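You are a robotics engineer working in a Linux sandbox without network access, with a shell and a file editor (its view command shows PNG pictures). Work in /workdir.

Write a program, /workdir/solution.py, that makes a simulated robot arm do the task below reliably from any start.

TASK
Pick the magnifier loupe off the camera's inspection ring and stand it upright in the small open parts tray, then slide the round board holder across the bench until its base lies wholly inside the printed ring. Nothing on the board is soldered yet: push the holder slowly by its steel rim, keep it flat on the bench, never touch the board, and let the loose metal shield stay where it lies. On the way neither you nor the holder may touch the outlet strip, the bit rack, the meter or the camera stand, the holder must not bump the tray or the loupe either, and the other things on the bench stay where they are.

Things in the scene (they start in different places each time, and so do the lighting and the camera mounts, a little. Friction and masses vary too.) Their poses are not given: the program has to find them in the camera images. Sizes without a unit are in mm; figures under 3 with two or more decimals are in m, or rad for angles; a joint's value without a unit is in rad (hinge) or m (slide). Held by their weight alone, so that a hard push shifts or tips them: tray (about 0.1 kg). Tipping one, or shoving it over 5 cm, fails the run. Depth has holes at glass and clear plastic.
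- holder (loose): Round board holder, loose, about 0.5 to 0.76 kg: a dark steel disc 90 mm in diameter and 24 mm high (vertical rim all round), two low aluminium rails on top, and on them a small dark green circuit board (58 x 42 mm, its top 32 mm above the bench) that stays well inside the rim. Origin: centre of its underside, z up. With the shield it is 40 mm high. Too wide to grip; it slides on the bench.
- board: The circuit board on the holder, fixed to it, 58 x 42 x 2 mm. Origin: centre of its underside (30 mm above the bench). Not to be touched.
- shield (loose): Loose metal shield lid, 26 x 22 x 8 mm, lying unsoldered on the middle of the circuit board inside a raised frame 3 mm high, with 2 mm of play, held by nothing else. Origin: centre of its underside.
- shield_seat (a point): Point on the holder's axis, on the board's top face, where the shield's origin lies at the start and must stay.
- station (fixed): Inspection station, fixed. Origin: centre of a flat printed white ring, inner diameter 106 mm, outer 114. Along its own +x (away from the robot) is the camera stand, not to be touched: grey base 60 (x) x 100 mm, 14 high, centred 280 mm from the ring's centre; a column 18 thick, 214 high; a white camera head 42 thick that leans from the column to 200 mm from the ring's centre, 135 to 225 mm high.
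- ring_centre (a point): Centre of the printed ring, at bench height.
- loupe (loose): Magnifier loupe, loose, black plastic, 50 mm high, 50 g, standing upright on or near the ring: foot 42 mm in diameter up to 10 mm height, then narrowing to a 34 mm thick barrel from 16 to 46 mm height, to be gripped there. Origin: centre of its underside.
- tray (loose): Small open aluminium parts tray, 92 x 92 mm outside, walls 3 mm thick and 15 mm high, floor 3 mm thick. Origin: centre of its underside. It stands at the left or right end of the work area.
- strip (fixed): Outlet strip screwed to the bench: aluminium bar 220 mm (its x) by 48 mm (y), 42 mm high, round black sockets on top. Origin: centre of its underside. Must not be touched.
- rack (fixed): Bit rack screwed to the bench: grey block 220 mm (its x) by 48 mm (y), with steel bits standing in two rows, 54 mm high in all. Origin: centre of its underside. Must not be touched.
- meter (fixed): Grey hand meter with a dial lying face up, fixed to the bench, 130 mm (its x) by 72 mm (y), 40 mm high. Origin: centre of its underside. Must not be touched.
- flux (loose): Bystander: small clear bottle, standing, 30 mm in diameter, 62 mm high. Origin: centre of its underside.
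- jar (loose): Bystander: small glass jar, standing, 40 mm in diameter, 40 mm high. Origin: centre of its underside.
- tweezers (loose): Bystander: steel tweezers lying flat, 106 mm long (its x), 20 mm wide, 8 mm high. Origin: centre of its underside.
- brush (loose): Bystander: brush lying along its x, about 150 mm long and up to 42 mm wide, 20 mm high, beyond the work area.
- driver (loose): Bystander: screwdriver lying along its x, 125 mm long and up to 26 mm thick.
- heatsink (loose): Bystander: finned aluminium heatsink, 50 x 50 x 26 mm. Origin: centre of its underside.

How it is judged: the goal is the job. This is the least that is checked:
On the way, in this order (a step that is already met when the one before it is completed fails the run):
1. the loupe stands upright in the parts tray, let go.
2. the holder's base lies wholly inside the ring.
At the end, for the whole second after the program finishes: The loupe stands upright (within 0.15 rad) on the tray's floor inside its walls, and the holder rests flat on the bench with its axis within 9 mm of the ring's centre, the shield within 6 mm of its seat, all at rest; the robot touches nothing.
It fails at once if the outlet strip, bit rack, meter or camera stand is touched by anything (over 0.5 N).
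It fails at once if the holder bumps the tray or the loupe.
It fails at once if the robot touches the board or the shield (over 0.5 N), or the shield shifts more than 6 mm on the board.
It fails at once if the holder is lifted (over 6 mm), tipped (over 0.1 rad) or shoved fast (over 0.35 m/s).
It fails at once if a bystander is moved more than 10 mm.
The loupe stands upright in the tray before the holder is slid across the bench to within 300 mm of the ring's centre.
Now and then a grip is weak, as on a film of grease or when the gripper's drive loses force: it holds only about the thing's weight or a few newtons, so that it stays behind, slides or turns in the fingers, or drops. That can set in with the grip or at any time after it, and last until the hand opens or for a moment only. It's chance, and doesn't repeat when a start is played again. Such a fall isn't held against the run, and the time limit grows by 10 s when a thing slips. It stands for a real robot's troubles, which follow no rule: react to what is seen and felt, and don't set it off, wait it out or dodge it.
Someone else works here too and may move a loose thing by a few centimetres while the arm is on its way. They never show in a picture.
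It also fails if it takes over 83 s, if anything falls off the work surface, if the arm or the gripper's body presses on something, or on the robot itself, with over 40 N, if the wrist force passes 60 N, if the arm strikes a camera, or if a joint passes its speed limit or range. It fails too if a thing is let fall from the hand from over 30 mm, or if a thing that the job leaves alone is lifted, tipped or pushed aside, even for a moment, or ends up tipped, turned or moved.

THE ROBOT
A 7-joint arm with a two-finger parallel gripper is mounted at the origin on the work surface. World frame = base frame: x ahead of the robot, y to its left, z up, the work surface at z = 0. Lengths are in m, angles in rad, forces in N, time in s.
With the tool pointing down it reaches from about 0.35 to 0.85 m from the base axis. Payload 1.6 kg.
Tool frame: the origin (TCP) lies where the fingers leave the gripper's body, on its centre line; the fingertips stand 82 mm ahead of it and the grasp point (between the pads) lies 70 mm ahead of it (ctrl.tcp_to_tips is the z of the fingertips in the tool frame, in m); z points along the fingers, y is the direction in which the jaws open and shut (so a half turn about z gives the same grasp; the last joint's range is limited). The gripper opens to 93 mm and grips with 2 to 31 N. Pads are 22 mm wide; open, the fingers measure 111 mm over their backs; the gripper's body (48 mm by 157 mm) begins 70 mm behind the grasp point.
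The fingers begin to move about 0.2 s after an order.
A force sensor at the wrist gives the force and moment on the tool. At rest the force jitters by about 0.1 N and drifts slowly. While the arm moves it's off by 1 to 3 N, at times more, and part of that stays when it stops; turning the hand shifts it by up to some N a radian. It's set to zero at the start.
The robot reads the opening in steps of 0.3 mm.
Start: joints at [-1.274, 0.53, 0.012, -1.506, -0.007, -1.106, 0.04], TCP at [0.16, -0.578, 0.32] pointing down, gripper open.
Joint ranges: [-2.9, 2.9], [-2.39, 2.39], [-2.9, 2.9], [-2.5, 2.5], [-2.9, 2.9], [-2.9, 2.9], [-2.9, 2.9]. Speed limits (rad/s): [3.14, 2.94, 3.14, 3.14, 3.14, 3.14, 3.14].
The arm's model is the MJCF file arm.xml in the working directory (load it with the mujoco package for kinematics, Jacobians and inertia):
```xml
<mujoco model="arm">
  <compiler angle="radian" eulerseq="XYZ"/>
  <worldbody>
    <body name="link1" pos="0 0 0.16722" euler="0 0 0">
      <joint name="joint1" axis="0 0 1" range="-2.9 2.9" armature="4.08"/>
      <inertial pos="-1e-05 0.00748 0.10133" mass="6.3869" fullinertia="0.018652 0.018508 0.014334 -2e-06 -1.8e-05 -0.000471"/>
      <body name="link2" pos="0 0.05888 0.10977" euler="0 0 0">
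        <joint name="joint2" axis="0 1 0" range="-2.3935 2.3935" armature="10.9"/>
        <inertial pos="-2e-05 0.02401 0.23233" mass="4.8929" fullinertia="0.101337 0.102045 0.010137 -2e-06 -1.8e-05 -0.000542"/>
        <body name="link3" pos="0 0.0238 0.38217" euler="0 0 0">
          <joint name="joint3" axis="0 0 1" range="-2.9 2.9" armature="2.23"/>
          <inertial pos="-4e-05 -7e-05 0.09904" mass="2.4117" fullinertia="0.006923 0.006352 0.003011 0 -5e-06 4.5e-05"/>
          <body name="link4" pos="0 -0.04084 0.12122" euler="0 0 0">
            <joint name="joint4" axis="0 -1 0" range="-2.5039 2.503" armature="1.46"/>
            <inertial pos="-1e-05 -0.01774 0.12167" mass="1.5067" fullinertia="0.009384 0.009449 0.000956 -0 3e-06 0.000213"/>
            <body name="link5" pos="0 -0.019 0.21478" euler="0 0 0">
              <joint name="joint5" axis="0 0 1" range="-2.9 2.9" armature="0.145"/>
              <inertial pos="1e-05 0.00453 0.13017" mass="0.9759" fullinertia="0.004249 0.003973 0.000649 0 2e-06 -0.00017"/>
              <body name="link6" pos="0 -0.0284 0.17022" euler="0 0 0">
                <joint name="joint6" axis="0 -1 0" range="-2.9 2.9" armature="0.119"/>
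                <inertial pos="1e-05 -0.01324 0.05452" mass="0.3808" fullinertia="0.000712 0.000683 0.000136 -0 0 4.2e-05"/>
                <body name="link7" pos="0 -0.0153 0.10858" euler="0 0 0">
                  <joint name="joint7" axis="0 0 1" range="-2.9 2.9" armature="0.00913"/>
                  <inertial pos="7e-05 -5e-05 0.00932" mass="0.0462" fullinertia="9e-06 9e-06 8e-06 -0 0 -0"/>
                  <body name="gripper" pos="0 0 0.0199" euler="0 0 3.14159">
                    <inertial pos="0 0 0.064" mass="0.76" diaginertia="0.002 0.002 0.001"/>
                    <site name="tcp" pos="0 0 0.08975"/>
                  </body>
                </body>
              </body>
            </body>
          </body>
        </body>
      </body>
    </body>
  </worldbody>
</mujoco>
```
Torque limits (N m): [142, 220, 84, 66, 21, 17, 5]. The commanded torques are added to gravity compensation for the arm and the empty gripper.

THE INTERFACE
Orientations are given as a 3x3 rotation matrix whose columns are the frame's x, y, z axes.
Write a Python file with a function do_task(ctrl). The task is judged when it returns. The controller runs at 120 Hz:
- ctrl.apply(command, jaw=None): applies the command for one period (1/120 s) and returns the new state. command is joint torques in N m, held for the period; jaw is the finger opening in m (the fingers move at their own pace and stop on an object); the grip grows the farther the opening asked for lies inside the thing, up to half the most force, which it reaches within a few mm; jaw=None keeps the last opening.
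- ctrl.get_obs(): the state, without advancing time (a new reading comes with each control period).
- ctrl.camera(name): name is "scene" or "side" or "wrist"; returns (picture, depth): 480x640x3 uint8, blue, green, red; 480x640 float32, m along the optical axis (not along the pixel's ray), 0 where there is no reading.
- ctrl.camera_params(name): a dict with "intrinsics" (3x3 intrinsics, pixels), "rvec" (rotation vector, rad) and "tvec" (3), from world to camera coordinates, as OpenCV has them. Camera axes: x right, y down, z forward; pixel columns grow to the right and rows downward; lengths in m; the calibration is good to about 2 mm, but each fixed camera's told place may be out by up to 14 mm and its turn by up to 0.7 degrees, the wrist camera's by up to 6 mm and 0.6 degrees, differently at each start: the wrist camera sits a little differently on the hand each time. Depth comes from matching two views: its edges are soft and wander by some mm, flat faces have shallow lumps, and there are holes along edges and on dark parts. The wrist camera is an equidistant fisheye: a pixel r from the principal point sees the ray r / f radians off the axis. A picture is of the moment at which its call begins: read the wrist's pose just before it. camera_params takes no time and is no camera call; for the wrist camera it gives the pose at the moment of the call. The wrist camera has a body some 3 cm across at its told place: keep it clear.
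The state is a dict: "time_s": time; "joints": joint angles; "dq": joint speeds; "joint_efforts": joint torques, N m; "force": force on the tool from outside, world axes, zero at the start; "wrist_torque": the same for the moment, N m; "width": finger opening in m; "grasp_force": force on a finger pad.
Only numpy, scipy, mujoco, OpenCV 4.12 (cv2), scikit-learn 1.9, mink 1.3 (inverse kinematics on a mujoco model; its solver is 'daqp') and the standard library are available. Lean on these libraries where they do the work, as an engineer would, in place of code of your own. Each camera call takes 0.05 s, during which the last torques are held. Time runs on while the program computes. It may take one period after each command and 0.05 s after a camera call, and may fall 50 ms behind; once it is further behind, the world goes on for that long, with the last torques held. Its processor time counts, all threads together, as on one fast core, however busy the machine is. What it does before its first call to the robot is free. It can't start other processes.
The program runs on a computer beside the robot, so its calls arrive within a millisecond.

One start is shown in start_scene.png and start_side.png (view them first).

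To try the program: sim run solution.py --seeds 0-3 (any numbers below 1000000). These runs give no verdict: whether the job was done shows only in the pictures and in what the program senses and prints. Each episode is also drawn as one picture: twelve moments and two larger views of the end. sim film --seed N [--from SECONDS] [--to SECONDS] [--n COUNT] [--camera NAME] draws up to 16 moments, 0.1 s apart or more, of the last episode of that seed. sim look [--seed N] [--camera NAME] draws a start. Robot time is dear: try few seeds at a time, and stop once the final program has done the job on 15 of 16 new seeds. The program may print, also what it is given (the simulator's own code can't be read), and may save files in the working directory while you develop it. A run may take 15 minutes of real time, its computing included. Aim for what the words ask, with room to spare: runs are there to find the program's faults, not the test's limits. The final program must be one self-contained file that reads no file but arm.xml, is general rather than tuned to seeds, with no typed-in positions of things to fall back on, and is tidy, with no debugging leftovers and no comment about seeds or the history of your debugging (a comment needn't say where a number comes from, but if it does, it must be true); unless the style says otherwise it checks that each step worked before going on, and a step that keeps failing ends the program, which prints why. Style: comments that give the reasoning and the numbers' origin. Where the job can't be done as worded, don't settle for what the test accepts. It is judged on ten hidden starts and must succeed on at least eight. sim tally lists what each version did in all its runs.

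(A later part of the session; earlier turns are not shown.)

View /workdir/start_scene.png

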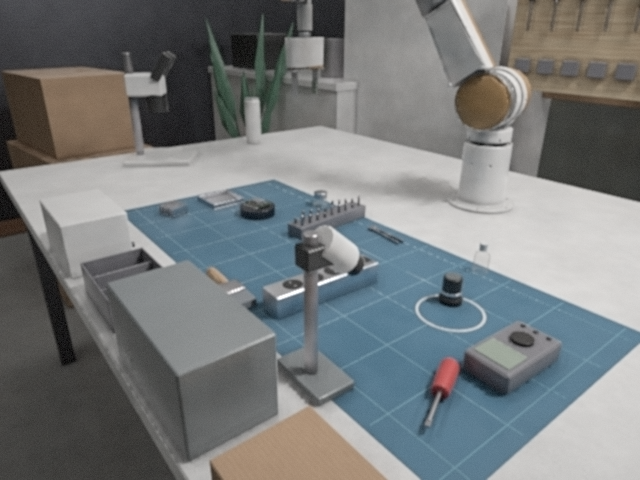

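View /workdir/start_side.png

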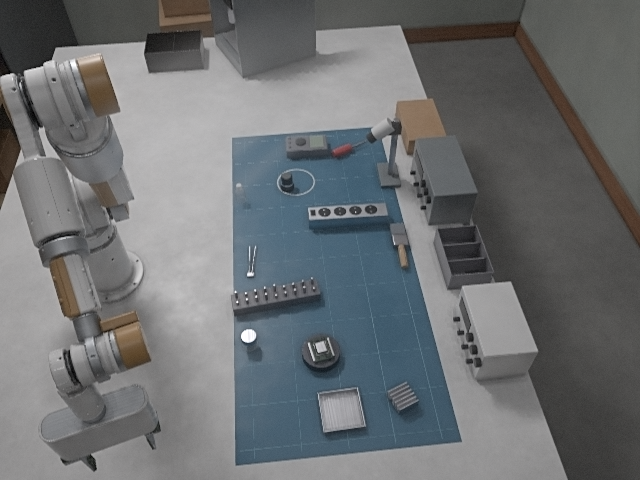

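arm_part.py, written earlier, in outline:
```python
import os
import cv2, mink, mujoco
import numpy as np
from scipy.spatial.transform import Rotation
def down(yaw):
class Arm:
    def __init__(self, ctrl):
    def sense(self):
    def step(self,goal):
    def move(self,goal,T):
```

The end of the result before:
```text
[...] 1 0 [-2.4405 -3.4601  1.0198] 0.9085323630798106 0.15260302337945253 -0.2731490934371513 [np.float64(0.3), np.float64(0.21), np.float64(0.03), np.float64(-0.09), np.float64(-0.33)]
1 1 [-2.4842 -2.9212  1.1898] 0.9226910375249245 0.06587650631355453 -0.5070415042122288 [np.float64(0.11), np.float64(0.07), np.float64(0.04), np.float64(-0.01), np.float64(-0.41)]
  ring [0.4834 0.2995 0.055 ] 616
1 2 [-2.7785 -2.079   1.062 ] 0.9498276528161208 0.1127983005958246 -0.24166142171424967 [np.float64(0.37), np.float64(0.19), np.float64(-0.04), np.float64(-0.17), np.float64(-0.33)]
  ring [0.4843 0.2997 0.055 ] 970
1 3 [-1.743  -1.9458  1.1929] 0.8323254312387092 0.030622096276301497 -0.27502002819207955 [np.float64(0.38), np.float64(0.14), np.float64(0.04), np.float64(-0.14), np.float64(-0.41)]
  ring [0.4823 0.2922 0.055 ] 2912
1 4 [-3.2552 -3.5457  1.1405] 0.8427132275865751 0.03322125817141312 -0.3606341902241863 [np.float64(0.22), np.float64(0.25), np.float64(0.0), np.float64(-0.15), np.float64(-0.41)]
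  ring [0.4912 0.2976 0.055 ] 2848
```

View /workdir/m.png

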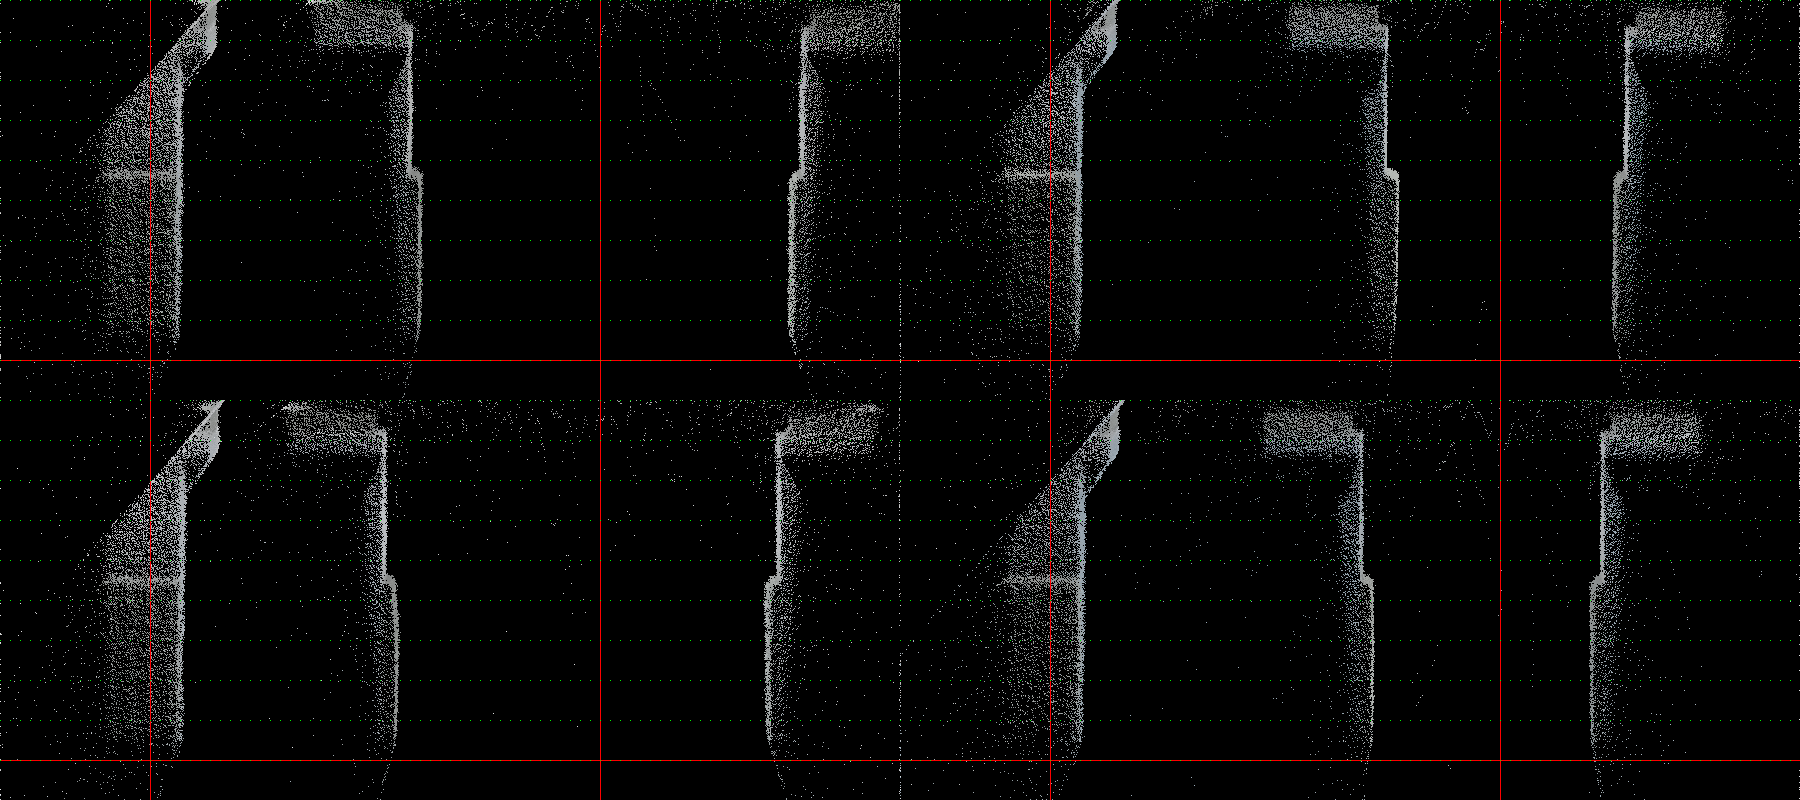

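```bash
cd /workdir; cat > a.py <<'E'
from arm_part import *
np.set_printoptions(precision=2,suppress=True)
m=mujoco.MjModel.from_xml_path('arm.xml')
for k in (0,.3,-.3):
 for r in (.40,.5,.62,.78):
  for sg in (1,-1):
    c=mink.Configuration(m);c.update(np.array([0,.53,0,-1.5,0,-1.1,0]))
    t=mink.FrameTask('tcp','site',1.,.3);p=mink.PostureTask(m,cost=np.array([0,0,1e-2,0,0,0,0]),gain=.1)
    for rel in np.r_[np.zeros(30),np.linspace(0,3.0*sg,200),np.full(30,3.0*sg)]:
        t.set_target(mink.SE3.from_rotation_and_translation(mink.SO3.from_matrix(down(rel)),np.array([r,0,.09])));p.set_target(np.array([0,0,k*rel,0,0,0,0]))
        c.integrate_inplace(mink.solve_ik(c,[t,p],DT,'daqp',damping=1e-7,limits=[]),DT)
    print(k,r,c.q,np.linalg.norm(t.compute_error(c)).round(5))
E
python a.py 2>&1 | grep -v -i -e warn -e violat
```

```text
0 0.4 [ 0.05  0.64  0.   -2.24 -0.   -0.26 -2.95] 0.0
0 0.4 [ 0.05  0.64 -0.   -2.24  0.   -0.26  3.05] 0.0
0 0.5 [ 0.04  0.72  0.   -1.97 -0.   -0.45 -2.96] 0.0
0 0.5 [ 0.04  0.72 -0.   -1.97  0.   -0.45  3.04] 0.0
0 0.62 [ 0.03  0.85  0.   -1.61 -0.   -0.68 -2.97] 0.0
0 0.62 [ 0.03  0.85 -0.   -1.61  0.   -0.68  3.03] 0.0
0 0.78 [ 0.03  1.1   0.   -1.01 -0.   -1.03 -2.97] 0.0
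0 0.78 [ 0.03  1.1  -0.   -1.01  0.   -1.03  3.03] 0.0
0.3 0.4 [-0.66  0.69  0.9  -2.49 -1.26 -0.55 -1.68] 0.0
0.3 0.4 [ 0.59  1.02 -0.9  -2.02  1.22 -0.79  1.91] 0.0
0.3 0.5 [-0.62  0.77  0.9  -2.21 -1.04 -0.68 -1.97] 0.0
0.3 0.5 [ 0.54  1.09 -0.9  -1.75  1.1  -0.89  2.12] 0.0
0.3 0.62 [-0.55  0.9   0.9  -1.85 -0.92 -0.88 -2.19] 0.0
0.3 0.62 [ 0.45  1.2  -0.9  -1.41  1.01 -1.03  2.34] 0.0
0.3 0.78 [-0.4   1.11  0.9  -1.25 -0.87 -1.17 -2.47] 0.0
0.3 0.78 [ 0.27  1.37 -0.9  -0.81  0.93 -1.26  2.63] 0.0
-0.3 0.4 [ 0.59  1.02 -0.9  -2.02  1.22 -0.79 -4.09] 0.0
-0.3 0.4 [-0.66  0.69  0.9  -2.49 -1.26 -0.55  4.32] 0.0
-0.3 0.5 [ 0.54  1.09 -0.9  -1.75  1.1  -0.89 -3.88] 0.0
-0.3 0.5 [-0.62  0.77  0.9  -2.21 -1.04 -0.68  4.03] 0.0
-0.3 0.62 [ 0.45  1.2  -0.9  -1.41  1.01 -1.03 -3.66] 0.0
-0.3 0.62 [-0.55  0.9   0.9  -1.85 -0.92 -0.88  3.81] 0.0
-0.3 0.78 [ 0.27  1.37 -0.9  -0.81  0.93 -1.26 -3.37] 0.0
-0.3 0.78 [-0.4   1.11  0.9  -1.25 -0.87 -1.17  3.53] 0.0
```

```bash
cd /workdir; cat > solution.py <<'E'
"""Stand the loupe in the parts tray, then push the board holder into the printed ring.

Everything is measured with the wrist camera: it is close to the things, and its mounting
error can be taken out by looking at the bench and at the robot's own fingers. A survey gives
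a height map, on which both routes are planned. The holder is pushed with the jaws partly open:
its rim then rests against both fingers, as in a V, and so follows the hand around bends.

Units are m, rad, s and N. A hand pose is (x, y, z, yaw) of the point midway between the
fingertips, with the tool pointing down; yaw is the heading of the tool's x axis, which is
the side that the camera is on.
"""
import cv2
import mink
import mujoco
import numpy as np
from scipy import ndimage, sparse
from scipy.interpolate import BSpline, CubicSpline
from scipy.optimize import least_squares
from scipy.sparse.csgraph import dijkstra

# Sizes from the task description.
DT = 1 / 120
HOLDER_RADIUS, RIM_HEIGHT = 0.045, 0.024
RING_RADIUS = 0.055                  # middle of the printed line (diameters 106 and 114 mm)
RING_PLAY = 0.008                    # inner radius of the ring less the holder's radius
LOUPE_HEIGHT, FOOT_RADIUS, BARREL_RADIUS = 0.050, 0.021, 0.017
TRAY_WALL_SPAN, TRAY_FLOOR = 0.089, 0.003    # span between the middles of opposite walls
TRAY_RADIUS = 0.066                  # half its diagonal
PAD_HALF_WIDTH, FINGER_THICKNESS = 0.011, 0.009

# Fingertip heights.
SURVEY_Z = 0.28      # 55 mm over the camera stand
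HOVER_Z = 0.11       # well over everything else (the bottle is the tallest, 62 mm)
POISE_Z = 0.07       # last look before the fingers go down between things
GRIP_Z = 0.022       # pads on the barrel (16 to 46 mm), 6 mm clear of the flaring foot
CARRY_Z = 0.056      # foot 19 mm over the tray's walls, and a loupe that drops lands clear of the tips
PUSH_Z = 0.008       # pads on the upper two thirds of the rim, clear of the bench
TALL_Z = 0.075       # things higher than this can meet the gripper's body (PUSH_Z + 82 mm)

# Jaw openings.
JAW_CLEAR = 0.062    # 14 mm on each side of the barrel
JAW_GRIP = 0.024     # 10 mm inside the barrel: full grip, and an empty hand shows in the width
JAW_PUSH = 0.060     # touches the rim 42 degrees to each side; the fingers stay in the holder's track
CRADLE = PAD_HALF_WIDTH + np.sqrt(HOLDER_RADIUS ** 2 - (JAW_PUSH / 2) ** 2)   # hand to holder axis

PUSH_SPEED = 0.06    # a sixth of the speed that counts as a shove
CARRY_SPEED = 0.18
REACH = (0.39, 0.80)  # radii that routes keep between: the arm's reach less room for CRADLE
MAX_TURN = 3.15      # most yaw relative to the arm's direction, given the elbow swing below
TRIES = 4


class Failure(Exception):
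    """A step cannot be completed; the message says why."""


def heading(yaw):
    return np.stack([np.cos(yaw), np.sin(yaw)], axis=-1)


def bearing(xy):
    return np.arctan2(xy[..., 1], xy[..., 0])


def distance(a, b):
    return np.linalg.norm(a - b, axis=-1)


def arc_length(points):
    return np.r_[0, np.cumsum(distance(points[1:], points[:-1]))]


def pointing_down(yaw):
    c, s = np.cos(yaw), np.sin(yaw)
    return np.array([[c, s, 0], [s, -c, 0], [0, 0, -1.0]])


def grow(mask, pixels):
    return cv2.dilate(mask.astype(np.uint8), np.ones((2 * pixels + 1,) * 2, np.uint8)) > 0


def fit_circle(points, centre, radius):
    """Robust fit from a first guess: centre, radius and which points lie within 2 mm of it."""
    fit = least_squares(lambda c: distance(points, c[:2]) - c[2], np.r_[centre, radius],
                        loss="cauchy", f_scale=0.001, x_scale=0.01, max_nfev=30)
    return fit.x[:2], fit.x[2], np.abs(fit.fun) < 0.002


# ---------------------------------------------------------------------------------- motion

class Arm:
    """Follows hand poses: differential IK (mink) feeding a computed-torque joint servo."""

    BANDWIDTH = 28.0     # rad/s, far below the 120 Hz control rate
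    INTEGRAL = 5.0       # 1/s, takes up joint friction and the load
    ELBOW_SWING = 0.17   # joint 3 per radian of hand turn; spares joint 7 enough for a half turn

    def __init__(self, ctrl):
        self.ctrl = ctrl
        self.model = mujoco.MjModel.from_xml_path("arm.xml")
        self.model.opt.gravity[:] = 0    # the robot compensates gravity itself
        self.data = mujoco.MjData(self.model)
        self.ik = mink.Configuration(self.model)
        self.tool_task = mink.FrameTask("tcp", "site", position_cost=1.0, orientation_cost=0.3)
        self.elbow_task = mink.PostureTask(self.model, cost=0.01 * np.eye(7)[2], gain=0.1)
        self.limits = [mink.ConfigurationLimit(self.model, min_distance_from_limits=0.04)]
        self.speed = np.zeros(7)
        self.bias = np.zeros(7)
        self.jaw = None
        self.sense(ctrl.get_obs())
        self.tip_offset = ctrl.tcp_to_tips
        self.ik.update(self.obs["joints"])
        self.pose = np.r_[self.tip, bearing(self.rotation[:, 0])]   # the commanded pose

    @property
    def rotation(self):
        return self.data.site_xmat[0].reshape(3, 3).copy()

    @property
    def tip(self):
        return self.data.site_xpos[0] + self.rotation[:, 2] * self.tip_offset

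    @property
    def time(self):
        return self.obs["time_s"]

    def sense(self, obs):
        self.obs = obs
        self.data.qpos[:], self.data.qvel[:] = obs["joints"], self.speed
        mujoco.mj_forward(self.model, self.data)

    def aim(self, pose):
        """Move the joint reference to the pose; returns the speed that does so in one period."""
        self.pose = np.array(pose)
        rotation = pointing_down(pose[3])
        self.tool_task.set_target(mink.SE3.from_rotation_and_translation(
            mink.SO3.from_matrix(rotation), self.pose[:3] - rotation[:, 2] * self.tip_offset))
        self.elbow_task.set_target(np.eye(7)[2] * self.ELBOW_SWING * (pose[3] - bearing(self.pose)))
        speed = mink.solve_ik(self.ik, [self.tool_task, self.elbow_task], DT, "daqp",
                              damping=1e-7, limits=self.limits)
        self.ik.integrate_inplace(speed, DT)
        return speed

    def step(self, pose):
        error = self.ik.q - self.obs["joints"]
        speed = self.aim(pose)
        inertia = np.zeros((7, 7))
        for row, unit in zip(inertia, np.eye(7)):
            mujoco.mj_mulM(self.model, self.data, row, unit)
        w = self.BANDWIDTH
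        # The feed-forward is clipped so that a sudden stop of the reference is no hammer blow.
        acceleration = (np.clip((speed - self.speed) / DT, -8, 8) + w * w * error
                        + 1.7 * w * ((speed + self.speed) / 2 - self.obs["dq"]))
        self.speed = speed
        self.bias += inertia @ error * (w * w * self.INTEGRAL * DT)
        torque = inertia @ acceleration + self.data.qfrc_bias + self.bias
        self.sense(self.ctrl.apply(torque, self.jaw))

    def run(self, pose_at, duration, stop=None):
        """Follow pose_at(t) by the robot's clock. Returns False if stop() ended it early."""
        self.sense(self.ctrl.get_obs())
        start, t = self.time, 0.0
        while t < duration:
            now = min(self.time - start, duration)
            if now > t + DT / 2:     # a picture took some periods: let the reference catch up
                self.aim(pose_at(now))
            t = min(now + DT, duration)
            self.step(pose_at(t))
            if stop is not None and stop():
                return False
        return True

    def wait(self, duration):
        pose = self.pose
        self.run(lambda t: pose, duration)

    def move(self, goal, speed=0.55, stop=None):
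        """Straight minimum-jerk move, within 2 m/s^2 and 2 rad/s of yaw.

        Such a move peaks at a speed of 1.875 d/T and an acceleration of 5.77 d/T^2.
        """
        start, change = self.pose, np.asarray(goal) - self.pose
        length, turn = np.linalg.norm(change[:3]), abs(change[3])
        duration = max(0.2, 1.875 * length / speed, np.sqrt(5.77 * length / 2),
                       1.875 * turn / 2, np.sqrt(5.77 * turn / 8))

        def pose_at(t):
            s = t / duration
            return start + change * s ** 3 * (10 - 15 * s + 6 * s * s)
        return self.run(pose_at, duration, stop)

    def move_z(self, z, speed=0.3, stop=None):
        return self.move([*self.pose[:2], z, self.pose[3]], speed, stop)

    def lower(self, z, speed, force):
        """Go down to z; returns False if something pushed back with this force first."""
        rest = self.obs["force"][2]
        return self.move_z(z, speed, lambda: self.obs["force"][2] - rest > force)

    def follow(self, poses, speed, stop):
        """Cruise along poses, easing in and out. If stop() fires, brake and return False."""
        steps = np.diff(poses, axis=0)
        lapses = np.maximum(np.linalg.norm(steps[:, :3], axis=1) / speed, np.abs(steps[:, 3]) / 0.9)
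        knots = np.r_[0, np.cumsum(ndimage.gaussian_filter1d(lapses, 1.5, mode="nearest"))]
        curve, ramp = CubicSpline(knots, poses), 0.6

        def eased(t):    # a clock that speeds up from rest over one ramp
            u = np.clip(t / ramp, 0, 1)
            return ramp * u ** 3 * (1 - u / 2) + max(t - ramp, 0)

        def pose_at(t):
            return curve(eased(t) - eased(t - knots[-1]))

        self.sense(self.ctrl.get_obs())
        start = self.time
        if self.run(pose_at, knots[-1] + ramp, stop):
            return True
        halt, braking = self.time - start, 0.15
        self.aim(pose_at(halt))
        self.run(lambda t: pose_at(halt + t - t * t / (2 * braking)), braking)
        return False

    def set_jaw(self, opening):
        """Order an opening and wait until the fingers, which start 0.2 s late, have stopped."""
        self.jaw = opening
        self.wait(0.3)
        for _ in range(20):
            width = self.obs["width"]
            self.wait(0.1)
            if abs(self.obs["width"] - width) < 0.0005:
                break


# ---------------------------------------------------------------------------------- vision

class WristCamera:
    """The fisheye's rays and its place on the hand, corrected for the mounting error."""

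    def __init__(self, arm):
        self.arm = arm
        told = arm.ctrl.camera_params("wrist")
        self.focal, self.centre = told["intrinsics"][0, 0], told["intrinsics"][:2, 2]
        offset = (np.dstack(np.meshgrid(np.arange(640), np.arange(480))) - self.centre) / self.focal
        angle = np.maximum(np.linalg.norm(offset, axis=2, keepdims=True), 1e-9)
        self.rays = np.dstack([offset * np.tan(angle) / angle, np.ones((480, 640))]).astype(np.float32)
        to_world = cv2.Rodrigues(told["rvec"])[0].T
        self.turn = arm.rotation.T @ to_world                                # camera to tool axes
        self.place = arm.rotation.T @ (-to_world @ told["tvec"] - arm.tip)   # from the fingertips

    def look(self):
        self.arm.sense(self.arm.ctrl.get_obs())
        view = View(self, *self.arm.ctrl.camera("wrist"), self.arm.tip, self.arm.rotation,
                    self.arm.obs["width"])
        self.arm.sense(self.arm.ctrl.get_obs())
        return view

    def calibrate(self):
        """Tilt and height from the bench (z = 0), then the sideways error from the open fingers."""
        view = self.look()
        points = view.points[::6, ::6][view.valid[::6, ::6]]
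        design = np.c_[points[:, :2] - view.origin[:2], np.ones(len(points))]
        plane = np.zeros(3)
        for band in (0.015, 0.005, 0.003):
            flat = np.abs(points[:, 2] - design @ plane) < band
            plane = np.linalg.lstsq(design[flat], points[flat, 2], rcond=None)[0]
        self.turn = cv2.Rodrigues(view.rotation.T @ [-plane[1], plane[0], 0])[0] @ self.turn
        self.place -= view.rotation.T @ [0, 0, plane[2]]

        self.arm.wait(0.05)
        view = self.look()
        x, y, z = view.local[view.valid].T
        pads = (z > -0.04) & (z < -0.01) & (np.abs(x) < 0.025) & (np.abs(y) < 0.07)
        if min(np.sum(pads & (y > 0)), np.sum(pads & (y < 0))) < 200:
            raise Failure("the wrist camera does not show both fingers")
        front = np.median(x[pads & (x > np.percentile(x[pads], 95) - 0.002)])
        inner = pads & (x < front - 0.003) & (x > front - 0.015)
        middle = (np.median(y[inner & (y > 0)]) + np.median(y[inner & (y < 0)])) / 2
        self.place -= [front - PAD_HALF_WIDTH, middle, 0]


class View:
    """One wrist picture, with its pixels as points in the world and relative to the fingertips."""

    def __init__(self, camera, picture, depth, tip, rotation, width):
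        self.camera, self.picture, self.tip, self.rotation = camera, picture, tip, rotation
        self.origin, self.axes = tip + rotation @ camera.place, rotation @ camera.turn
        depth = cv2.medianBlur(depth, 3)     # removes single dropped and wild pixels
        self.valid = depth > 0
        self.local = cv2.transform(camera.rays * depth[..., None], np.c_[camera.turn, camera.place])
        self.points = cv2.transform(self.local, np.c_[rotation, tip])
        self.z = np.ascontiguousarray(self.points[..., 2])
        x, y, z = cv2.split(self.local)
        fingers = (np.abs(x) < 0.014) & (np.abs(np.abs(y) - width / 2 - 0.005) < 0.008) & (z < 0.002)
        body = (z < -0.07) & (np.abs(x) < 0.06) & (np.abs(y) < 0.11)
        self.hand = grow(self.valid & (fingers | body), 6)    # with its soft depth edge
        self.scene = self.valid & ~self.hand

    def on_plane(self, rows, columns, z):
        """Where these pixels' rays meet a level plane; sharper than depth for known heights."""
        rays = self.camera.rays[rows, columns] @ self.axes.T
        return self.origin[:2] + rays[:, :2] * (z - self.origin[2]) / rays[:, 2:]

    def sample_bench(self, image, xy):
        """The image's values at a 2-D array of bench points; 0 outside the picture."""
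        ray = (np.dstack([xy, np.zeros(xy.shape[:2])]) - self.origin) @ self.axes
        side = np.maximum(np.linalg.norm(ray[..., :2], axis=2, keepdims=True), 1e-9)
        pixel = self.camera.centre + self.camera.focal * np.arctan2(side, ray[..., 2:]) * ray[..., :2] / side
        return cv2.remap(image.astype(np.float32), pixel.astype(np.float32), None, cv2.INTER_LINEAR)

    def top_faces(self):
        """Scene points, less the false slopes that soft depth edges draw behind every thing."""
        highest = cv2.dilate(np.where(self.valid, self.z, np.float32(0)), np.ones((5, 5), np.uint8))
        return self.points[self.scene & (self.z > highest - 0.008)]

    def white_lines(self):
        """Brightness of thin lines on the bench. Red separates white from the blue mat best."""
        lines = cv2.morphologyEx(self.picture[..., 2], cv2.MORPH_TOPHAT, np.ones((17, 17), np.uint8))
        return lines * ~grow(~self.scene | (self.z > 0.004), 1)

    def ring(self, near):
        """Centre of the printed ring, known to within 8 mm; None if too little of it shows."""
        spokes = heading(np.linspace(0, 2 * np.pi, 120, endpoint=False))
        radii = RING_RADIUS + np.linspace(-0.011, 0.011, 45)
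        profile = self.sample_bench(self.white_lines(), near + spokes[:, None] * radii[:, None])
        peak = profile.max(axis=1)
        shown = peak > max(15, 0.5 * np.percentile(peak, 85))
        if shown.sum() < 50:
            return None
        weight = np.maximum(profile - 0.5 * peak[:, None], 0)[shown]
        points = near + spokes[shown] * (weight @ radii / weight.sum(axis=1))[:, None]
        centre, radius, on_circle = fit_circle(points, near, RING_RADIUS)
        return centre if on_circle.sum() >= 50 and abs(radius - RING_RADIUS) < 0.0015 else None

    def round_top(self, mask, height, radius, near, reach):
        """Centres of the mask's round outlines of this radius at this height, nearest first."""
        mask = cv2.morphologyEx((mask & ~self.hand).astype(np.uint8), cv2.MORPH_OPEN, np.ones((5, 5)))
        cut = grow(self.hand, 2)     # outline made by the hand or the picture's edge is not the thing's
        cut[[0, -1]] = cut[:, [0, -1]] = True
        found = []
        for contour in cv2.findContours(mask, cv2.RETR_EXTERNAL, cv2.CHAIN_APPROX_NONE)[0]:
            columns, rows = contour[::2, 0].T
            outline = self.on_plane(rows, columns, height)
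            guess, size = cv2.minEnclosingCircle((1000 * outline).astype(np.float32))
            guess, size = np.array(guess) / 1000, size / 1000
            if size > 1.3 * radius:      # joined to a neighbour in the picture
                guess = near
            outline = outline[~cut[rows, columns] & (distance(outline, guess) < 1.4 * radius)]
            if size < 0.7 * radius or len(outline) < 20 or distance(guess, near) > reach:
                continue
            centre, fitted, on_circle = fit_circle(outline, guess, radius)
            sectors = np.unique(np.floor(bearing(outline[on_circle] - centre) / (np.pi / 8)))
            if abs(fitted - radius) < 0.004 and len(sectors) >= 8:   # half the way round
                found.append(centre)
        return sorted(found, key=lambda centre: distance(centre, near))

    def holder(self, near, reach=0.09):
        """Axis of the holder from the top edge of its rim, or None. Dark steel may lack depth."""
        mask = ~self.valid | ((self.z > RIM_HEIGHT / 2) & (self.z < 0.06))
        return next(iter(self.round_top(mask, RIM_HEIGHT, HOLDER_RADIUS, near, reach)), None)

    def loupe(self, near, reach=0.12):
        """Axis of the upright loupe from its top, whose lens is a hole in the depth, or None."""
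        top = self.scene & (self.z > 0.036)
        points = self.points[top]
        holes = self.on_plane(*np.nonzero(~self.valid), LOUPE_HEIGHT)
        for centre in self.round_top(~self.valid | top, 0.046, BARREL_RADIUS, near, reach):
            # The jar has a solid lid at 40 mm and the bottle a solid cap at 62 mm.
            heights = points[distance(points[:, :2], centre) < FOOT_RADIUS, 2]
            lens = np.sum(distance(holes, centre) < 0.009) > np.sum(distance(points[:, :2], centre) < 0.009)
            if lens and len(heights) > 10 and abs(np.percentile(heights, 85) - 0.048) < 0.006:
                return centre
        return None

    def loupe_slide(self):
        """How far the loupe has slid down between the fingers; None if it is not there."""
        x, y, z = self.local[self.valid].T
        between = (np.abs(x) < 0.03) & (np.abs(y) < 0.012) & (z > -0.045) & (z < 0)
        if between.sum() < 60:
            return None
        return np.percentile(z[between], 10) + LOUPE_HEIGHT - GRIP_Z


class Bench:
    """Height map of the work area in 2 mm cells, renewed wherever a new picture shows it."""

    CELL = 0.002
    CORNER = np.array([0.24, -0.66])
    SHAPE = (340, 660)       # covers the arm's reach over the bench in front of it
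    FLAT = 0.0045            # between the depth noise (1 mm) and the tweezers (8 mm)

    def __init__(self):
        self.xy = self.CORNER + self.CELL * np.moveaxis(np.indices(self.SHAPE), 0, -1)
        self.height = np.zeros(self.SHAPE, np.float32)
        self.tall = np.zeros(self.SHAPE, bool)     # kept apart, as the bench shows under overhangs
        self.fields = {}

    def rasterise(self, points):
        """The highest point in each cell; -1 where there is none."""
        cells = np.rint((points[:, :2] - self.CORNER) / self.CELL).astype(int)
        inside = np.all((cells >= 0) & (cells < self.SHAPE), axis=1)
        height = np.full(self.SHAPE, -1, np.float32)
        np.maximum.at(height.reshape(-1), cells[inside] @ [self.SHAPE[1], 1], points[inside, 2])
        return height

    def add(self, view):
        points = view.top_faces()
        high = points[:, 2] > TALL_Z
        self.tall |= self.without_specks(self.rasterise(points[high]) > 0)
        steep = distance(points[:, :2], view.origin[:2]) < 0.75 * view.origin[2]   # within 37 degrees
        height = self.rasterise(points[steep & ~high])
        self.height = np.where(height > -1, height, self.height)

    @staticmethod
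    def without_specks(mask):
        _, labels, stats, _ = cv2.connectedComponentsWithStats(mask.astype(np.uint8))
        return mask & (stats[labels, cv2.CC_STAT_AREA] >= 8)

    def erase(self, centre, radius):
        self.height[distance(self.xy, centre) < radius] = 0

    def set_obstacles(self, ignore):
        """Distance fields to everything but the given (centre, radius) discs."""
        height = self.height.copy()
        for centre, radius in ignore:
            height[distance(self.xy, centre) < radius] = 0
        # Only the cap of the clear bottle has depth, and the body under it is wider.
        bottle = grow(self.without_specks(height > 0.057), 4)
        layers = {"low": self.without_specks(height > self.FLAT) | bottle, "tall": self.tall}
        for name, mask in layers.items():
            outside, inside = (cv2.distanceTransform(m.astype(np.uint8), cv2.DIST_L2, 0) for m in (~mask, mask))
            self.fields[name] = cv2.GaussianBlur(outside - inside, (0, 0), 1) * self.CELL

    def clearance(self, xy, layer="low"):
        cells = np.moveaxis((xy - self.CORNER) / self.CELL, -1, 0)
        return ndimage.map_coordinates(self.fields[layer], cells, output=float, order=1, mode="nearest")

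    def hand_clearance(self, xy, yaw, opening):
        """Room around the fingers, and around body and camera, at each of these hand poses."""
        def room(discs, layer):
            ahead, aside, radius = np.array(discs).T[:, :, None]
            centres = xy + ahead[..., None] * heading(yaw) + aside[..., None] * heading(yaw + np.pi / 2)
            return (self.clearance(centres, layer) - radius).min(axis=0)

        # Discs that cover each 22 x 9 mm finger, the 48 x 157 mm body and the camera.
        side = (opening + FINGER_THICKNESS) / 2
        fingers = [(x, y, 0.007) for x in (-0.0055, 0.0055) for y in (-side, side)]
        body = [(0, y, 0.032) for y in (-0.06, -0.02, 0.02, 0.06)] + [(0.04, 0, 0.03), (0.072, 0, 0.03)]
        return room(fingers, "low"), room(body, "tall")

    def find_ring(self, view):
        """Best match for the printed ring in a picture: score and centre."""
        radius = np.hypot(*np.mgrid[-32:33, -32:33]) * self.CELL
        pattern = np.exp(-((radius - RING_RADIUS) / 0.0025) ** 2)
        score = cv2.filter2D(view.sample_bench(view.white_lines(), self.xy), -1, pattern - pattern.mean())
        return score.max(), self.xy.reshape(-1, 2)[score.argmax()]

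    def find_tray(self, height, near=None):
        """Centre of the square of low walls in a height map, or None. Parts may be hidden."""
        raised = height > 0.021          # neither wall nor floor
        wall = (height > 0.007) & ~grow(raised, 2)
        xy, window = self.xy, np.s_[:, :]
        if near is not None:
            row, column = ((near - self.CORNER) / self.CELL).astype(int)
            window = np.s_[max(row - 75, 0):row + 75, max(column - 75, 0):column + 75]
        # Evidence for a wall: +1 on or next to one, -1 where something else shows, 0 if hidden.
        evidence = np.where(grow(wall, 1), 1, np.where(height > -1, -1, 0))[window].astype(np.float32)
        evidence += 0.3 * wall[window]
        clutter = cv2.blur((height[window] > 0.008).astype(np.float32), (27, 27))
        offsets = np.moveaxis(np.mgrid[-34:35, -34:35], 0, -1) * self.CELL
        best = np.full(evidence.shape, -1, np.float32)
        for angle in np.radians(np.arange(0, 90, 5)):
            span = 2 * np.maximum(np.abs(offsets @ heading(angle)), np.abs(offsets @ heading(angle + np.pi / 2)))
            outline = np.abs(span - TRAY_WALL_SPAN) < 0.003
            best = np.maximum(best, cv2.filter2D(evidence, -1, outline / outline.sum(),
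                                                 borderType=cv2.BORDER_CONSTANT))
        best -= 3 * clutter
        return xy[window].reshape(-1, 2)[best.argmax()] if best.max() > 0.4 else None


# ---------------------------------------------------------------------------------- planning

def roomy_route(bench, start, goal, radius):
    """Rough route for a disc: Dijkstra on a 10 mm grid, where tight places cost more."""
    xy = bench.xy[::5, ::5]
    node = np.arange(xy.size // 2).reshape(xy.shape[:2])
    xy = xy.reshape(-1, 2)
    room = np.minimum(bench.clearance(xy) - radius, bench.clearance(xy, "tall") - 0.07)
    extension = np.linalg.norm(xy, axis=1)
    cost = 1 + (0.03 / np.maximum(room, 0.001)) ** 2 + 1000 * ((extension < REACH[0]) | (extension > REACH[1]))
    pairs = [(node[1:], node[:-1]), (node[:, 1:], node[:, :-1]),
             (node[1:, 1:], node[:-1, :-1]), (node[1:, :-1], node[:-1, 1:])]
    a, b = (np.concatenate([pair[i].ravel() for pair in pairs]) for i in (0, 1))
    graph = sparse.csr_matrix((distance(xy[a], xy[b]) * (cost[a] + cost[b]), (a, b)), shape=(len(xy),) * 2)
    source, route = distance(xy, goal).argmin(), [distance(xy, start).argmin()]
    _, onward = dijkstra(graph, directed=False, indices=source, return_predecessors=True)
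    while route[-1] != source:
        route.append(onward[route[-1]])
    return np.vstack([start, xy[route[1:-1]], goal])


def smooth_route(route, shortfall, breathe):
    """Bend a B-spline through the route's corridor, trading bends against shortfall(path).

    breathe() is called now and then so that the arm's servo keeps running.
    """
    along = arc_length(route)
    if along[-1] < 0.06:
        return np.linspace(route[0], route[-1], 12)
    count = max(4, int(along[-1] / 0.065) + 2)       # a control point about every 65 mm
    knots = np.r_[0, 0, 0, np.linspace(0, 1, count - 2), 1, 1, 1]
    basis = BSpline.design_matrix(np.linspace(0, 1, max(12, int(along[-1] / 0.01))), knots, 3).toarray()
    stations = np.convolve(knots[1:-1], np.ones(3) / 3, "valid")[1:-1] * along[-1]
    first = np.stack([np.interp(stations, along, column) for column in route.T], axis=1)

    def path_of(inner):
        return basis @ np.vstack([route[0], inner.reshape(-1, 2), route[-1]])

    def residuals(inner):
        path = path_of(inner)
        extension = np.linalg.norm(path, axis=1)
        return np.r_[shortfall(path), 3 * (extension - np.clip(extension, *REACH)),
                     7 * np.diff(path, 2, axis=0).ravel(), 0.7 * np.diff(path, axis=0).ravel()]

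    inner = first.ravel()
    for _ in range(6):
        inner = inner + least_squares(lambda change: residuals(inner + change), np.zeros_like(inner),
                                      x_scale=0.02, max_nfev=5).x
        breathe()
    return path_of(inner)


def lack(room, wanted):
    """Penalty for having less room than wanted; steeper once under a third of it."""
    return np.maximum(wanted - room, 0) + 4 * np.maximum(wanted / 3 - room, 0)


def pushing_poses(path):
    """Hand poses that keep the holder's axis on the path.

    The hand aims at the path's direction 20 mm further on. Leading into a bend like this keeps
    both fingers loaded while they turn the disc against the bench's friction.
    """
    along = arc_length(path)
    yaw = np.interp(along + 0.02, along, np.unwrap(bearing(np.gradient(path, axis=0))))
    turn = yaw - bearing(path)
    turn -= 2 * np.pi * np.round((turn.max() + turn.min()) / (4 * np.pi))
    yaw = bearing(path) + np.clip(turn, -MAX_TURN, MAX_TURN)
    return np.c_[path - CRADLE * heading(yaw), np.full(len(path), PUSH_Z), yaw]


# ---------------------------------------------------------------------------------- the job

class Job:
    STAND_OFF = 0.007    # gap behind the rim while the fingers go down or up

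    def __init__(self, ctrl):
        self.bench = Bench()
        self.arm = Arm(ctrl)
        self.camera = WristCamera(self.arm)
        self.ring = self.loupe = self.tray = self.holder = None    # last seen places

    def say(self, text):
        print(f"{self.arm.time:5.1f} s  {text}")

    def breathe(self):
        self.arm.wait(3 * DT)

    def look(self):
        """Take a picture at rest and put it into the map."""
        self.arm.wait(0.1)
        view = self.camera.look()
        self.breathe()
        self.bench.add(view)
        self.breathe()
        return view

    def watch(self, trouble, period):
        """A stop condition that checks a new picture for trouble once a period."""
        due = self.arm.time + period

        def stop():
            nonlocal due
            if self.arm.time < due:
                return False
            due = self.arm.time + period
            found = trouble(self.camera.look())
            self.arm.sense(self.arm.ctrl.get_obs())
            return found
        return stop

    def travel(self, goal):
        """Move the empty hand to a pose over the low things, going over the stand if need be."""
        arm = self.arm
        if arm.pose[2] < POISE_Z:
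            arm.move_z(HOVER_Z)
        line = np.linspace(arm.pose, goal, 40)
        _, room = self.bench.hand_clearance(line[:, :2], line[:, 3], JAW_CLEAR)
        if room[-1] < 0.01 and goal[2] < SURVEY_Z:
            raise Failure("the camera stand is too close to where the hand must go")
        if room.min() < min(0.03, room[0], room[-1]) or min(room[0], room[-1]) < 0.01:
            arm.move_z(SURVEY_Z, 0.55)
            arm.move([*goal[:2], SURVEY_Z, goal[3]])
        arm.move(goal)

    def look_at(self, xy, yaw, z=HOVER_Z):
        """Look from nearly straight above a place, with the fingers out of the way."""
        self.travel([*(xy - 0.05 * heading(yaw)), z, yaw])
        return self.look()

    def survey(self):
        """Map the bench from four overlapping views and find the four things of the job."""
        self.arm.wait(0.2)
        self.camera.calibrate()
        self.arm.jaw = 0.004     # nearly shut, the fingers hide the least
        views = []
        for y in (-0.39, -0.13, 0.13, 0.39):
            self.arm.move([0.54, y, SURVEY_Z, 0.0])
            views.append(self.look())

        def nearest_view_first(xy):
            return sorted(views, key=lambda view: distance(view.origin[:2], xy))

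        def first(name, sightings):
            self.breathe()
            for place in sightings:
                if place is not None:
                    return place
            raise Failure(f"the survey did not find the {name}")

        matches = []
        for view in views:
            matches.append(self.bench.find_ring(view))
            self.breathe()
        _, ring = max(matches, key=lambda match: match[0])
        self.ring = first("ring", (view.ring(ring) for view in nearest_view_first(ring)))
        self.loupe = first("loupe", (view.loupe(ring) for view in nearest_view_first(ring)))
        self.holder = first("holder", (view.holder(view.origin[:2], 0.25) for view in views))
        self.tray = first("tray", [self.bench.find_tray(self.bench.height)])
        self.say(f"ring {self.ring.round(3)}, loupe {self.loupe.round(3)}, "
                 f"holder {self.holder.round(3)}, tray {self.tray.round(3)}")

    # ---- step 1: the loupe

    def set_loupe_obstacles(self):
        self.bench.set_obstacles([(self.loupe, FOOT_RADIUS + 0.008), (self.tray, TRAY_RADIUS + 0.005)])

    def grip_yaw(self, xy):
        """The yaw nearest the arm's own direction that leaves the open hand room at this place."""
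        turns = np.linspace(-1.6, 1.6, 33)
        yaws = bearing(xy) + turns
        fingers, body = self.bench.hand_clearance(np.tile(xy, (len(yaws), 1)), yaws, JAW_CLEAR)
        return yaws[np.argmin(lack(fingers, 0.02) + lack(body, 0.06) + 0.005 * np.abs(turns))]

    def find_loupe(self):
        """Look where the loupe was last seen, and failing that from higher up."""
        self.set_loupe_obstacles()
        yaw = self.grip_yaw(self.loupe)
        self.bench.erase(self.loupe, FOOT_RADIUS + 0.005)
        for z, reach in ((HOVER_Z, 0.12), (SURVEY_Z, 0.3)):
            place = self.look_at(self.loupe, yaw, z).loupe(self.loupe, reach)
            if place is not None:
                self.loupe = place
                return
        raise Failure("the loupe is not standing anywhere near where it was last seen")

    def pick_loupe(self):
        """Grip the barrel and lift. Returns False, with the hand empty, if that did not work."""
        arm = self.arm
        self.set_loupe_obstacles()
        yaw = self.grip_yaw(self.loupe)
        self.travel([*(self.loupe - 0.015 * heading(yaw)), POISE_Z, yaw])
        place = self.look().loupe(self.loupe)
        if place is None or distance(place, self.loupe) > 0.008:
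            self.say("the loupe has moved")
            return False
        arm.move([*self.loupe, LOUPE_HEIGHT + 0.012, yaw])
        if not arm.lower(GRIP_Z, 0.09, force=6):
            self.say("the fingers met something on the way down to the loupe")
            return False
        arm.set_jaw(JAW_GRIP)
        if abs(arm.obs["width"] - 2 * BARREL_RADIUS) > 0.003:
            self.say("the fingers missed the loupe's barrel")
            arm.set_jaw(JAW_CLEAR)
            return False
        self.bench.erase(self.loupe, FOOT_RADIUS + 0.008)
        arm.move_z(CARRY_Z, 0.12)
        return True

    def slipping(self, view):
        slide = view.loupe_slide()
        return slide is None or slide > 0.008

    def carry_loupe(self, goal):
        """Carry it low and only over bare bench, so that a fall harms nothing. False if it slips."""
        arm, bench = self.arm, self.bench
        self.loupe = arm.pose[:2]
        self.set_loupe_obstacles()
        yaws = arm.pose[3], self.grip_yaw(goal)

        def rooms(path):
            _, body = bench.hand_clearance(path, np.linspace(*yaws, len(path)), 2 * BARREL_RADIUS)
            return bench.clearance(path) - 0.03, body     # loupe and fingers fit in a 30 mm radius

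        def shortfall(path):
            load, body = rooms(path)
            return np.r_[lack(load, 0.03), lack(body, 0.05)]

        path = smooth_route(roomy_route(bench, self.loupe, goal, 0.03), shortfall, self.breathe)
        if min(room.min() for room in rooms(path)) < 0.003:
            self.set_loupe_down(0.0)
            raise Failure("there is no free way from the loupe to the tray")
        poses = np.c_[path, np.full(len(path), CARRY_Z), np.linspace(*yaws, len(path))]
        seen_slipping = self.watch(self.slipping, 0.3)
        return arm.follow(poses, CARRY_SPEED,
                          lambda: arm.obs["width"] < 2 * BARREL_RADIUS - 0.004 or seen_slipping())

    def bring_loupe_over_tray(self):
        """Follow the tray, should it be moved meanwhile. False if the loupe slips on the way."""
        if self.slipping(self.camera.look()):
            return False
        for _ in range(TRIES):
            if not self.carry_loupe(self.tray):
                return False
            self.arm.wait(0.1)
            view = self.camera.look()
            points = view.top_faces()
            place = self.bench.find_tray(self.bench.rasterise(points[points[:, 2] < 0.02]), self.tray)
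            if place is None:
                raise Failure("the tray is not to be seen under the hand")
            if distance(place, self.tray) < 0.008:    # the foot has 22 mm of play in the tray
                return True
            self.say("the tray has moved")
            self.bench.erase(self.tray, TRAY_RADIUS + 0.005)
            self.tray = place
        raise Failure("the tray keeps moving")

    def set_loupe_down(self, floor):
        """Lower the loupe, if still in the hand, until it stands on the floor, and let go."""
        arm = self.arm
        slide = self.camera.look().loupe_slide()
        if slide is not None:
            touch = floor + GRIP_Z + max(slide, 0)
            arm.lower(min(touch + 0.004, arm.pose[2]), 0.1, force=6)
            arm.wait(0.1)
            arm.lower(touch - 0.004, 0.02, force=2)
        arm.set_jaw(JAW_CLEAR)
        self.loupe = arm.pose[:2]

    def loupe_is_in_tray(self):
        """Whether the loupe, as last seen, stands well inside the tray as now mapped."""
        place = self.bench.find_tray(np.where(distance(self.bench.xy, self.loupe) < FOOT_RADIUS + 0.005,
                                              -1, self.bench.height), self.tray)
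        if place is not None:
            self.tray = place
        return distance(self.loupe, self.tray) < 0.02

    def stow_loupe(self):
        self.arm.jaw = JAW_CLEAR
        self.find_loupe()
        for _ in range(TRIES + 1):
            if self.pick_loupe():
                if self.bring_loupe_over_tray():
                    self.set_loupe_down(TRAY_FLOOR)
                else:
                    self.say("the loupe slipped; taking a new grip")
                    self.set_loupe_down(0.0)
            self.find_loupe()
            if self.loupe_is_in_tray():
                self.say(f"the loupe stands {1000 * distance(self.loupe, self.tray):.0f} mm "
                         "from the middle of the tray")
                return
        raise Failure("the loupe could not be stood in the tray")

    # ---- step 2: the holder

    def find_holder(self, yaw):
        self.bench.erase(self.holder, HOLDER_RADIUS + 0.005)
        for z, reach in ((HOVER_Z, 0.09), (SURVEY_Z, 0.25)):
            view = self.look_at(self.holder, yaw, z)
            if self.locate_holder(view, reach):
                return
        raise Failure("the holder is nowhere near where it was last seen")

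    def locate_holder(self, view, reach=0.09):
        """Update the holder's place, and the ring's if it is close by: then their errors cancel."""
        place = view.holder(self.holder, reach)
        if place is None:
            return False
        self.holder = place
        if distance(place, self.ring) < HOLDER_RADIUS:
            ring = view.ring(self.ring)
            self.ring = self.ring if ring is None else ring
        return True

    def plan_push(self):
        """The holder's path to the ring, and the least room that holder and hand have on it."""
        bench = self.bench
        bench.set_obstacles([(self.holder, HOLDER_RADIUS + 0.006)])
        self.breathe()

        def rooms(path):
            poses = pushing_poses(path)
            poses[0, :2] -= self.STAND_OFF * heading(poses[0, 3])
            return bench.clearance(path) - HOLDER_RADIUS, *bench.hand_clearance(poses[:, :2], poses[:, 3], JAW_PUSH)

        def shortfall(path):
            holder, fingers, body = rooms(path)
            return np.r_[lack(holder, 0.036), lack(fingers, 0.024), lack(body, 0.045)]

        path = smooth_route(roomy_route(bench, self.holder, self.ring, HOLDER_RADIUS), shortfall, self.breathe)
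        return path, min(room.min() for room in rooms(path))

    def engage(self, pose):
        """Put the fingers down behind the rim and close the gap. False if the holder has moved."""
        arm, planned = self.arm, self.holder
        self.travel([*(pose[:2] - self.STAND_OFF * heading(pose[3])), POISE_Z, pose[3]])
        arm.move_z(0.05)     # 10 mm over the shield, for a last look as late as can be
        if not self.locate_holder(self.camera.look()) or distance(self.holder, planned) > 0.004:
            self.say("the holder has moved")
            return False
        if not arm.lower(PUSH_Z, 0.08, force=6):
            self.say("the fingers met something on the way down to the rim")
            return False
        arm.move(pose, 0.02)
        return True

    def push(self, path):
        """Push along the path, watching the holder, the way ahead and the force. False on trouble."""
        arm = self.arm
        rest = arm.obs["force"].copy()
        misses = 0

        def trouble(view):
            nonlocal misses
            cradle = view.tip[:2] + CRADLE * view.rotation[:2, 0]
            place = view.holder(cradle)
            misses = misses + 1 if place is None else 0
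            if misses > 2 or (place is not None and distance(place, cradle) > 0.008):
                self.say("the holder has left the fingers")
                return True
            things = view.points[::4, ::4][(view.scene & (view.z > 0.006) & (view.z < TALL_Z))[::4, ::4], :2]
            things = things[distance(things, cradle) > HOLDER_RADIUS + 0.02]
            ahead = path[distance(path, cradle).argmin():][:8]
            if np.sum(distance(things[:, None], ahead).min(axis=1) < HOLDER_RADIUS + 0.003) > 4:
                self.say("something lies in the holder's way")
                return True
            return False

        seen_trouble = self.watch(trouble, 0.4)

        def stop():
            # Sliding 0.76 kg takes 7.5 N even at a friction coefficient of 1.
            if np.linalg.norm(arm.obs["force"] - rest) > 18:
                self.say("the holder is stuck")
                return True
            return seen_trouble()

        done = arm.follow(pushing_poses(path)[:-2] if len(path) > 12 else pushing_poses(path)[:2], PUSH_SPEED, stop)
        self.holder = arm.pose[:2] + CRADLE * heading(arm.pose[3])
        return done

    def centre_in_ring(self):
        """Push the last stretch by the offset between holder and ring seen in one picture."""
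        arm = self.arm
        arm.wait(0.1)
        self.locate_holder(self.camera.look())
        arm.move(arm.pose + [*(self.ring - self.holder), 0, 0], 0.03)
        arm.wait(0.15)
        self.holder = self.ring

    def slide_holder(self):
        arm = self.arm
        arm.jaw = JAW_PUSH
        # The hand turns toward the push while it travels to the holder.
        self.bench.set_obstacles([(self.holder, HOLDER_RADIUS + 0.006)])
        rough = roomy_route(self.bench, self.holder, self.ring, HOLDER_RADIUS)
        self.find_holder(pushing_poses(ndimage.gaussian_filter1d(rough, 6, axis=0, mode="nearest"))[0, 3])
        for _ in range(TRIES + 1):
            path, room = self.plan_push()
            if room < 0.004:
                raise Failure(f"no safe way for the holder (least room {1000 * room:.0f} mm)")
            self.say(f"pushing {arc_length(path)[-1]:.3f} m, least room {1000 * room:.0f} mm")
            if self.engage(pushing_poses(path)[0]):
                self.bench.erase(self.holder, HOLDER_RADIUS + 0.006)
                if self.push(path):
                    self.centre_in_ring()
                # Back off before rising, so that the pads cannot drag the rim up.
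                arm.move(arm.pose - [*(self.STAND_OFF * heading(arm.pose[3])), 0, 0], 0.04)
            self.find_holder(arm.pose[3])
            miss = distance(self.holder, self.ring)
            if miss < RING_PLAY / 2:
                self.say(f"the holder stands {1000 * miss:.1f} mm from the ring's centre")
                return
        raise Failure("the holder could not be centred in the ring")


def do_task(ctrl):
    job = Job(ctrl)
    try:
        job.survey()
        job.stow_loupe()
        job.slide_holder()
        job.say("done")
    except Failure as failure:
        job.say(f"stopped: {failure}")
    job.arm.wait(0.2)
E
cat > devtail.py <<'E'

import pickle, os, traceback, time
_V=[];_L=[];_P=[]
_vi=View.__init__
def _v(self,camera,picture,depth,tip,rotation,width):
    _V.append((camera.arm.time,picture,depth,tip,rotation,width,camera.turn.copy(),camera.place.copy()));_vi(self,camera,picture,depth,tip,rotation,width)
View.__init__=_v
_st=Arm.step
def _s(self,pose):
    _st(self,pose);o=self.obs;_L.append(np.r_[o['time_s'],self.pose,self.tip,o['force'],o['width'],o['grasp_force'],o['joints']])
Arm.step=_s
_fo=Arm.follow
def _f(self,poses,*a):
    _P.append((poses,_J[0].bench.height.copy(),_J[0].bench.tall.copy()));return _fo(self,poses,*a)
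Arm.follow=_f
_J=[];_ji=Job.__init__
def _j(self,c):
    _J.append(self);_ji(self,c)
Job.__init__=_j
_do=do_task
def do_task(ctrl):
    try:_do(ctrl)
    except Exception:print(traceback.format_exc()[-1500:])
    finally:
        c=_J[0].camera;name='/workdir/data/r%d.pkl'%(int(_V[0][1].sum())%100000)
        print('saved',name)
        pickle.dump(dict(V=_V,L=np.array(_L),P=_P,cam=(c.focal,c.centre,c.rays),h=_J[0].bench.height,tall=_J[0].bench.tall),open(name,'wb'))
E
cat > tools.py <<'E'
import pickle,types,numpy as np,cv2
from solution import *
np.set_printoptions(precision=4,suppress=True,linewidth=200)
def load(n): return pickle.load(open(f'data/r{n}.pkl','rb'))
def view(d,k):
    t,i,z,tip,R,w,turn,place=d['V'][k];f,c,r=d['cam']
    v=View(types.SimpleNamespace(focal=f,centre=c,rays=r,turn=turn,place=place),i,z,tip,R,w);v.t=t;v.w=w;return v
def col(z): return cv2.applyColorMap(np.clip((z+.01)/.09*255,0,255).astype('u1'),cv2.COLORMAP_TURBO)
def sheet(d,ks,name='m.png'):
    o=[]
    for k in ks:
        v=view(d,k);h=col(v.z);h[~v.valid]=0;h[v.hand]//=2;i=v.picture.copy();cv2.putText(i,'%d %.1f'%(k,v.t),(5,25),0,.8,(0,255,255),2);o.append(np.vstack([i,h]))
    o=np.hstack(o);s=min(1,1600/o.shape[1]);cv2.imwrite(name,cv2.resize(o,None,fx=s,fy=s,interpolation=cv2.INTER_AREA))
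def maps(d):
    o=[]
    for p,h,t in d['P'] or [(np.zeros((0,4)),d['h'],d['tall'])]:
        im=col(h);im[t]=255
        for q in p:
            a=((q[:2]-Bench.CORNER)/.002);b=a+heading(q[3])*8
            cv2.line(im,tuple(a[::-1].astype(int)),tuple(b[::-1].astype(int)),(0,255,255));cv2.circle(im,tuple(a[::-1].astype(int)),1,(0,0,255),-1)
        o.append(im)
    return o
E
cat solution.py devtail.py > dev.py; time sim run dev.py --seeds 0-0; df -h . | tail -1
```

```text
seed 0: stopped at 19.62 s: the program stopped with an error, or used up its computing time (19.62 s, 0.26 s of it while the program computed)
  peaks (forces smoothed over 0.04 s; joint_speed as a share of its limit): {'wrist_N': 3.13, 'joint_speed': 0.37}
  printed:
    Traceback (most recent call last):
      File "/workdir/dev.py", line 933, in do_task
        pickle.dump(dict(V=_V,L=np.array(_L),P=_P,cam=(c.focal,c.centre,c.rays),h=_J[0].bench.height,tall=_J[0].bench.tall),open(name,'wb'))
        ~~~~~~~~~~~^^^^^^^^^^^^^^^^^^^^^^^^^^^^^^^^^^^^^^^^^^^^^^^^^^^^^^^^^^^^^^^^^^^^^^^^^^^^^^^^^^^^^^^^^^^^^^^^^^^^^^^^^^^^^^^^^^^^^^^^^
    OSError: [Errno 27] File too large
      5.7 s  ring [ 0.488 -0.267], loupe [ 0.467 -0.259], holder [ 0.767 -0.258], tray [0.542 0.44 ]
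     19.4 s  the loupe stands 0 mm from the middle of the tray
     19.4 s  stopped: the camera stand is too close to where the hand must go
    saved /workdir/data/r79760.pkl
seed 0 drawn, picture: /workdir/pics/film_4_0.png
1 run
/dev/vda        252G  1.8G   80G   3% /

real	0m27.441s
user	0m0.026s
sys	0m0.008s
```

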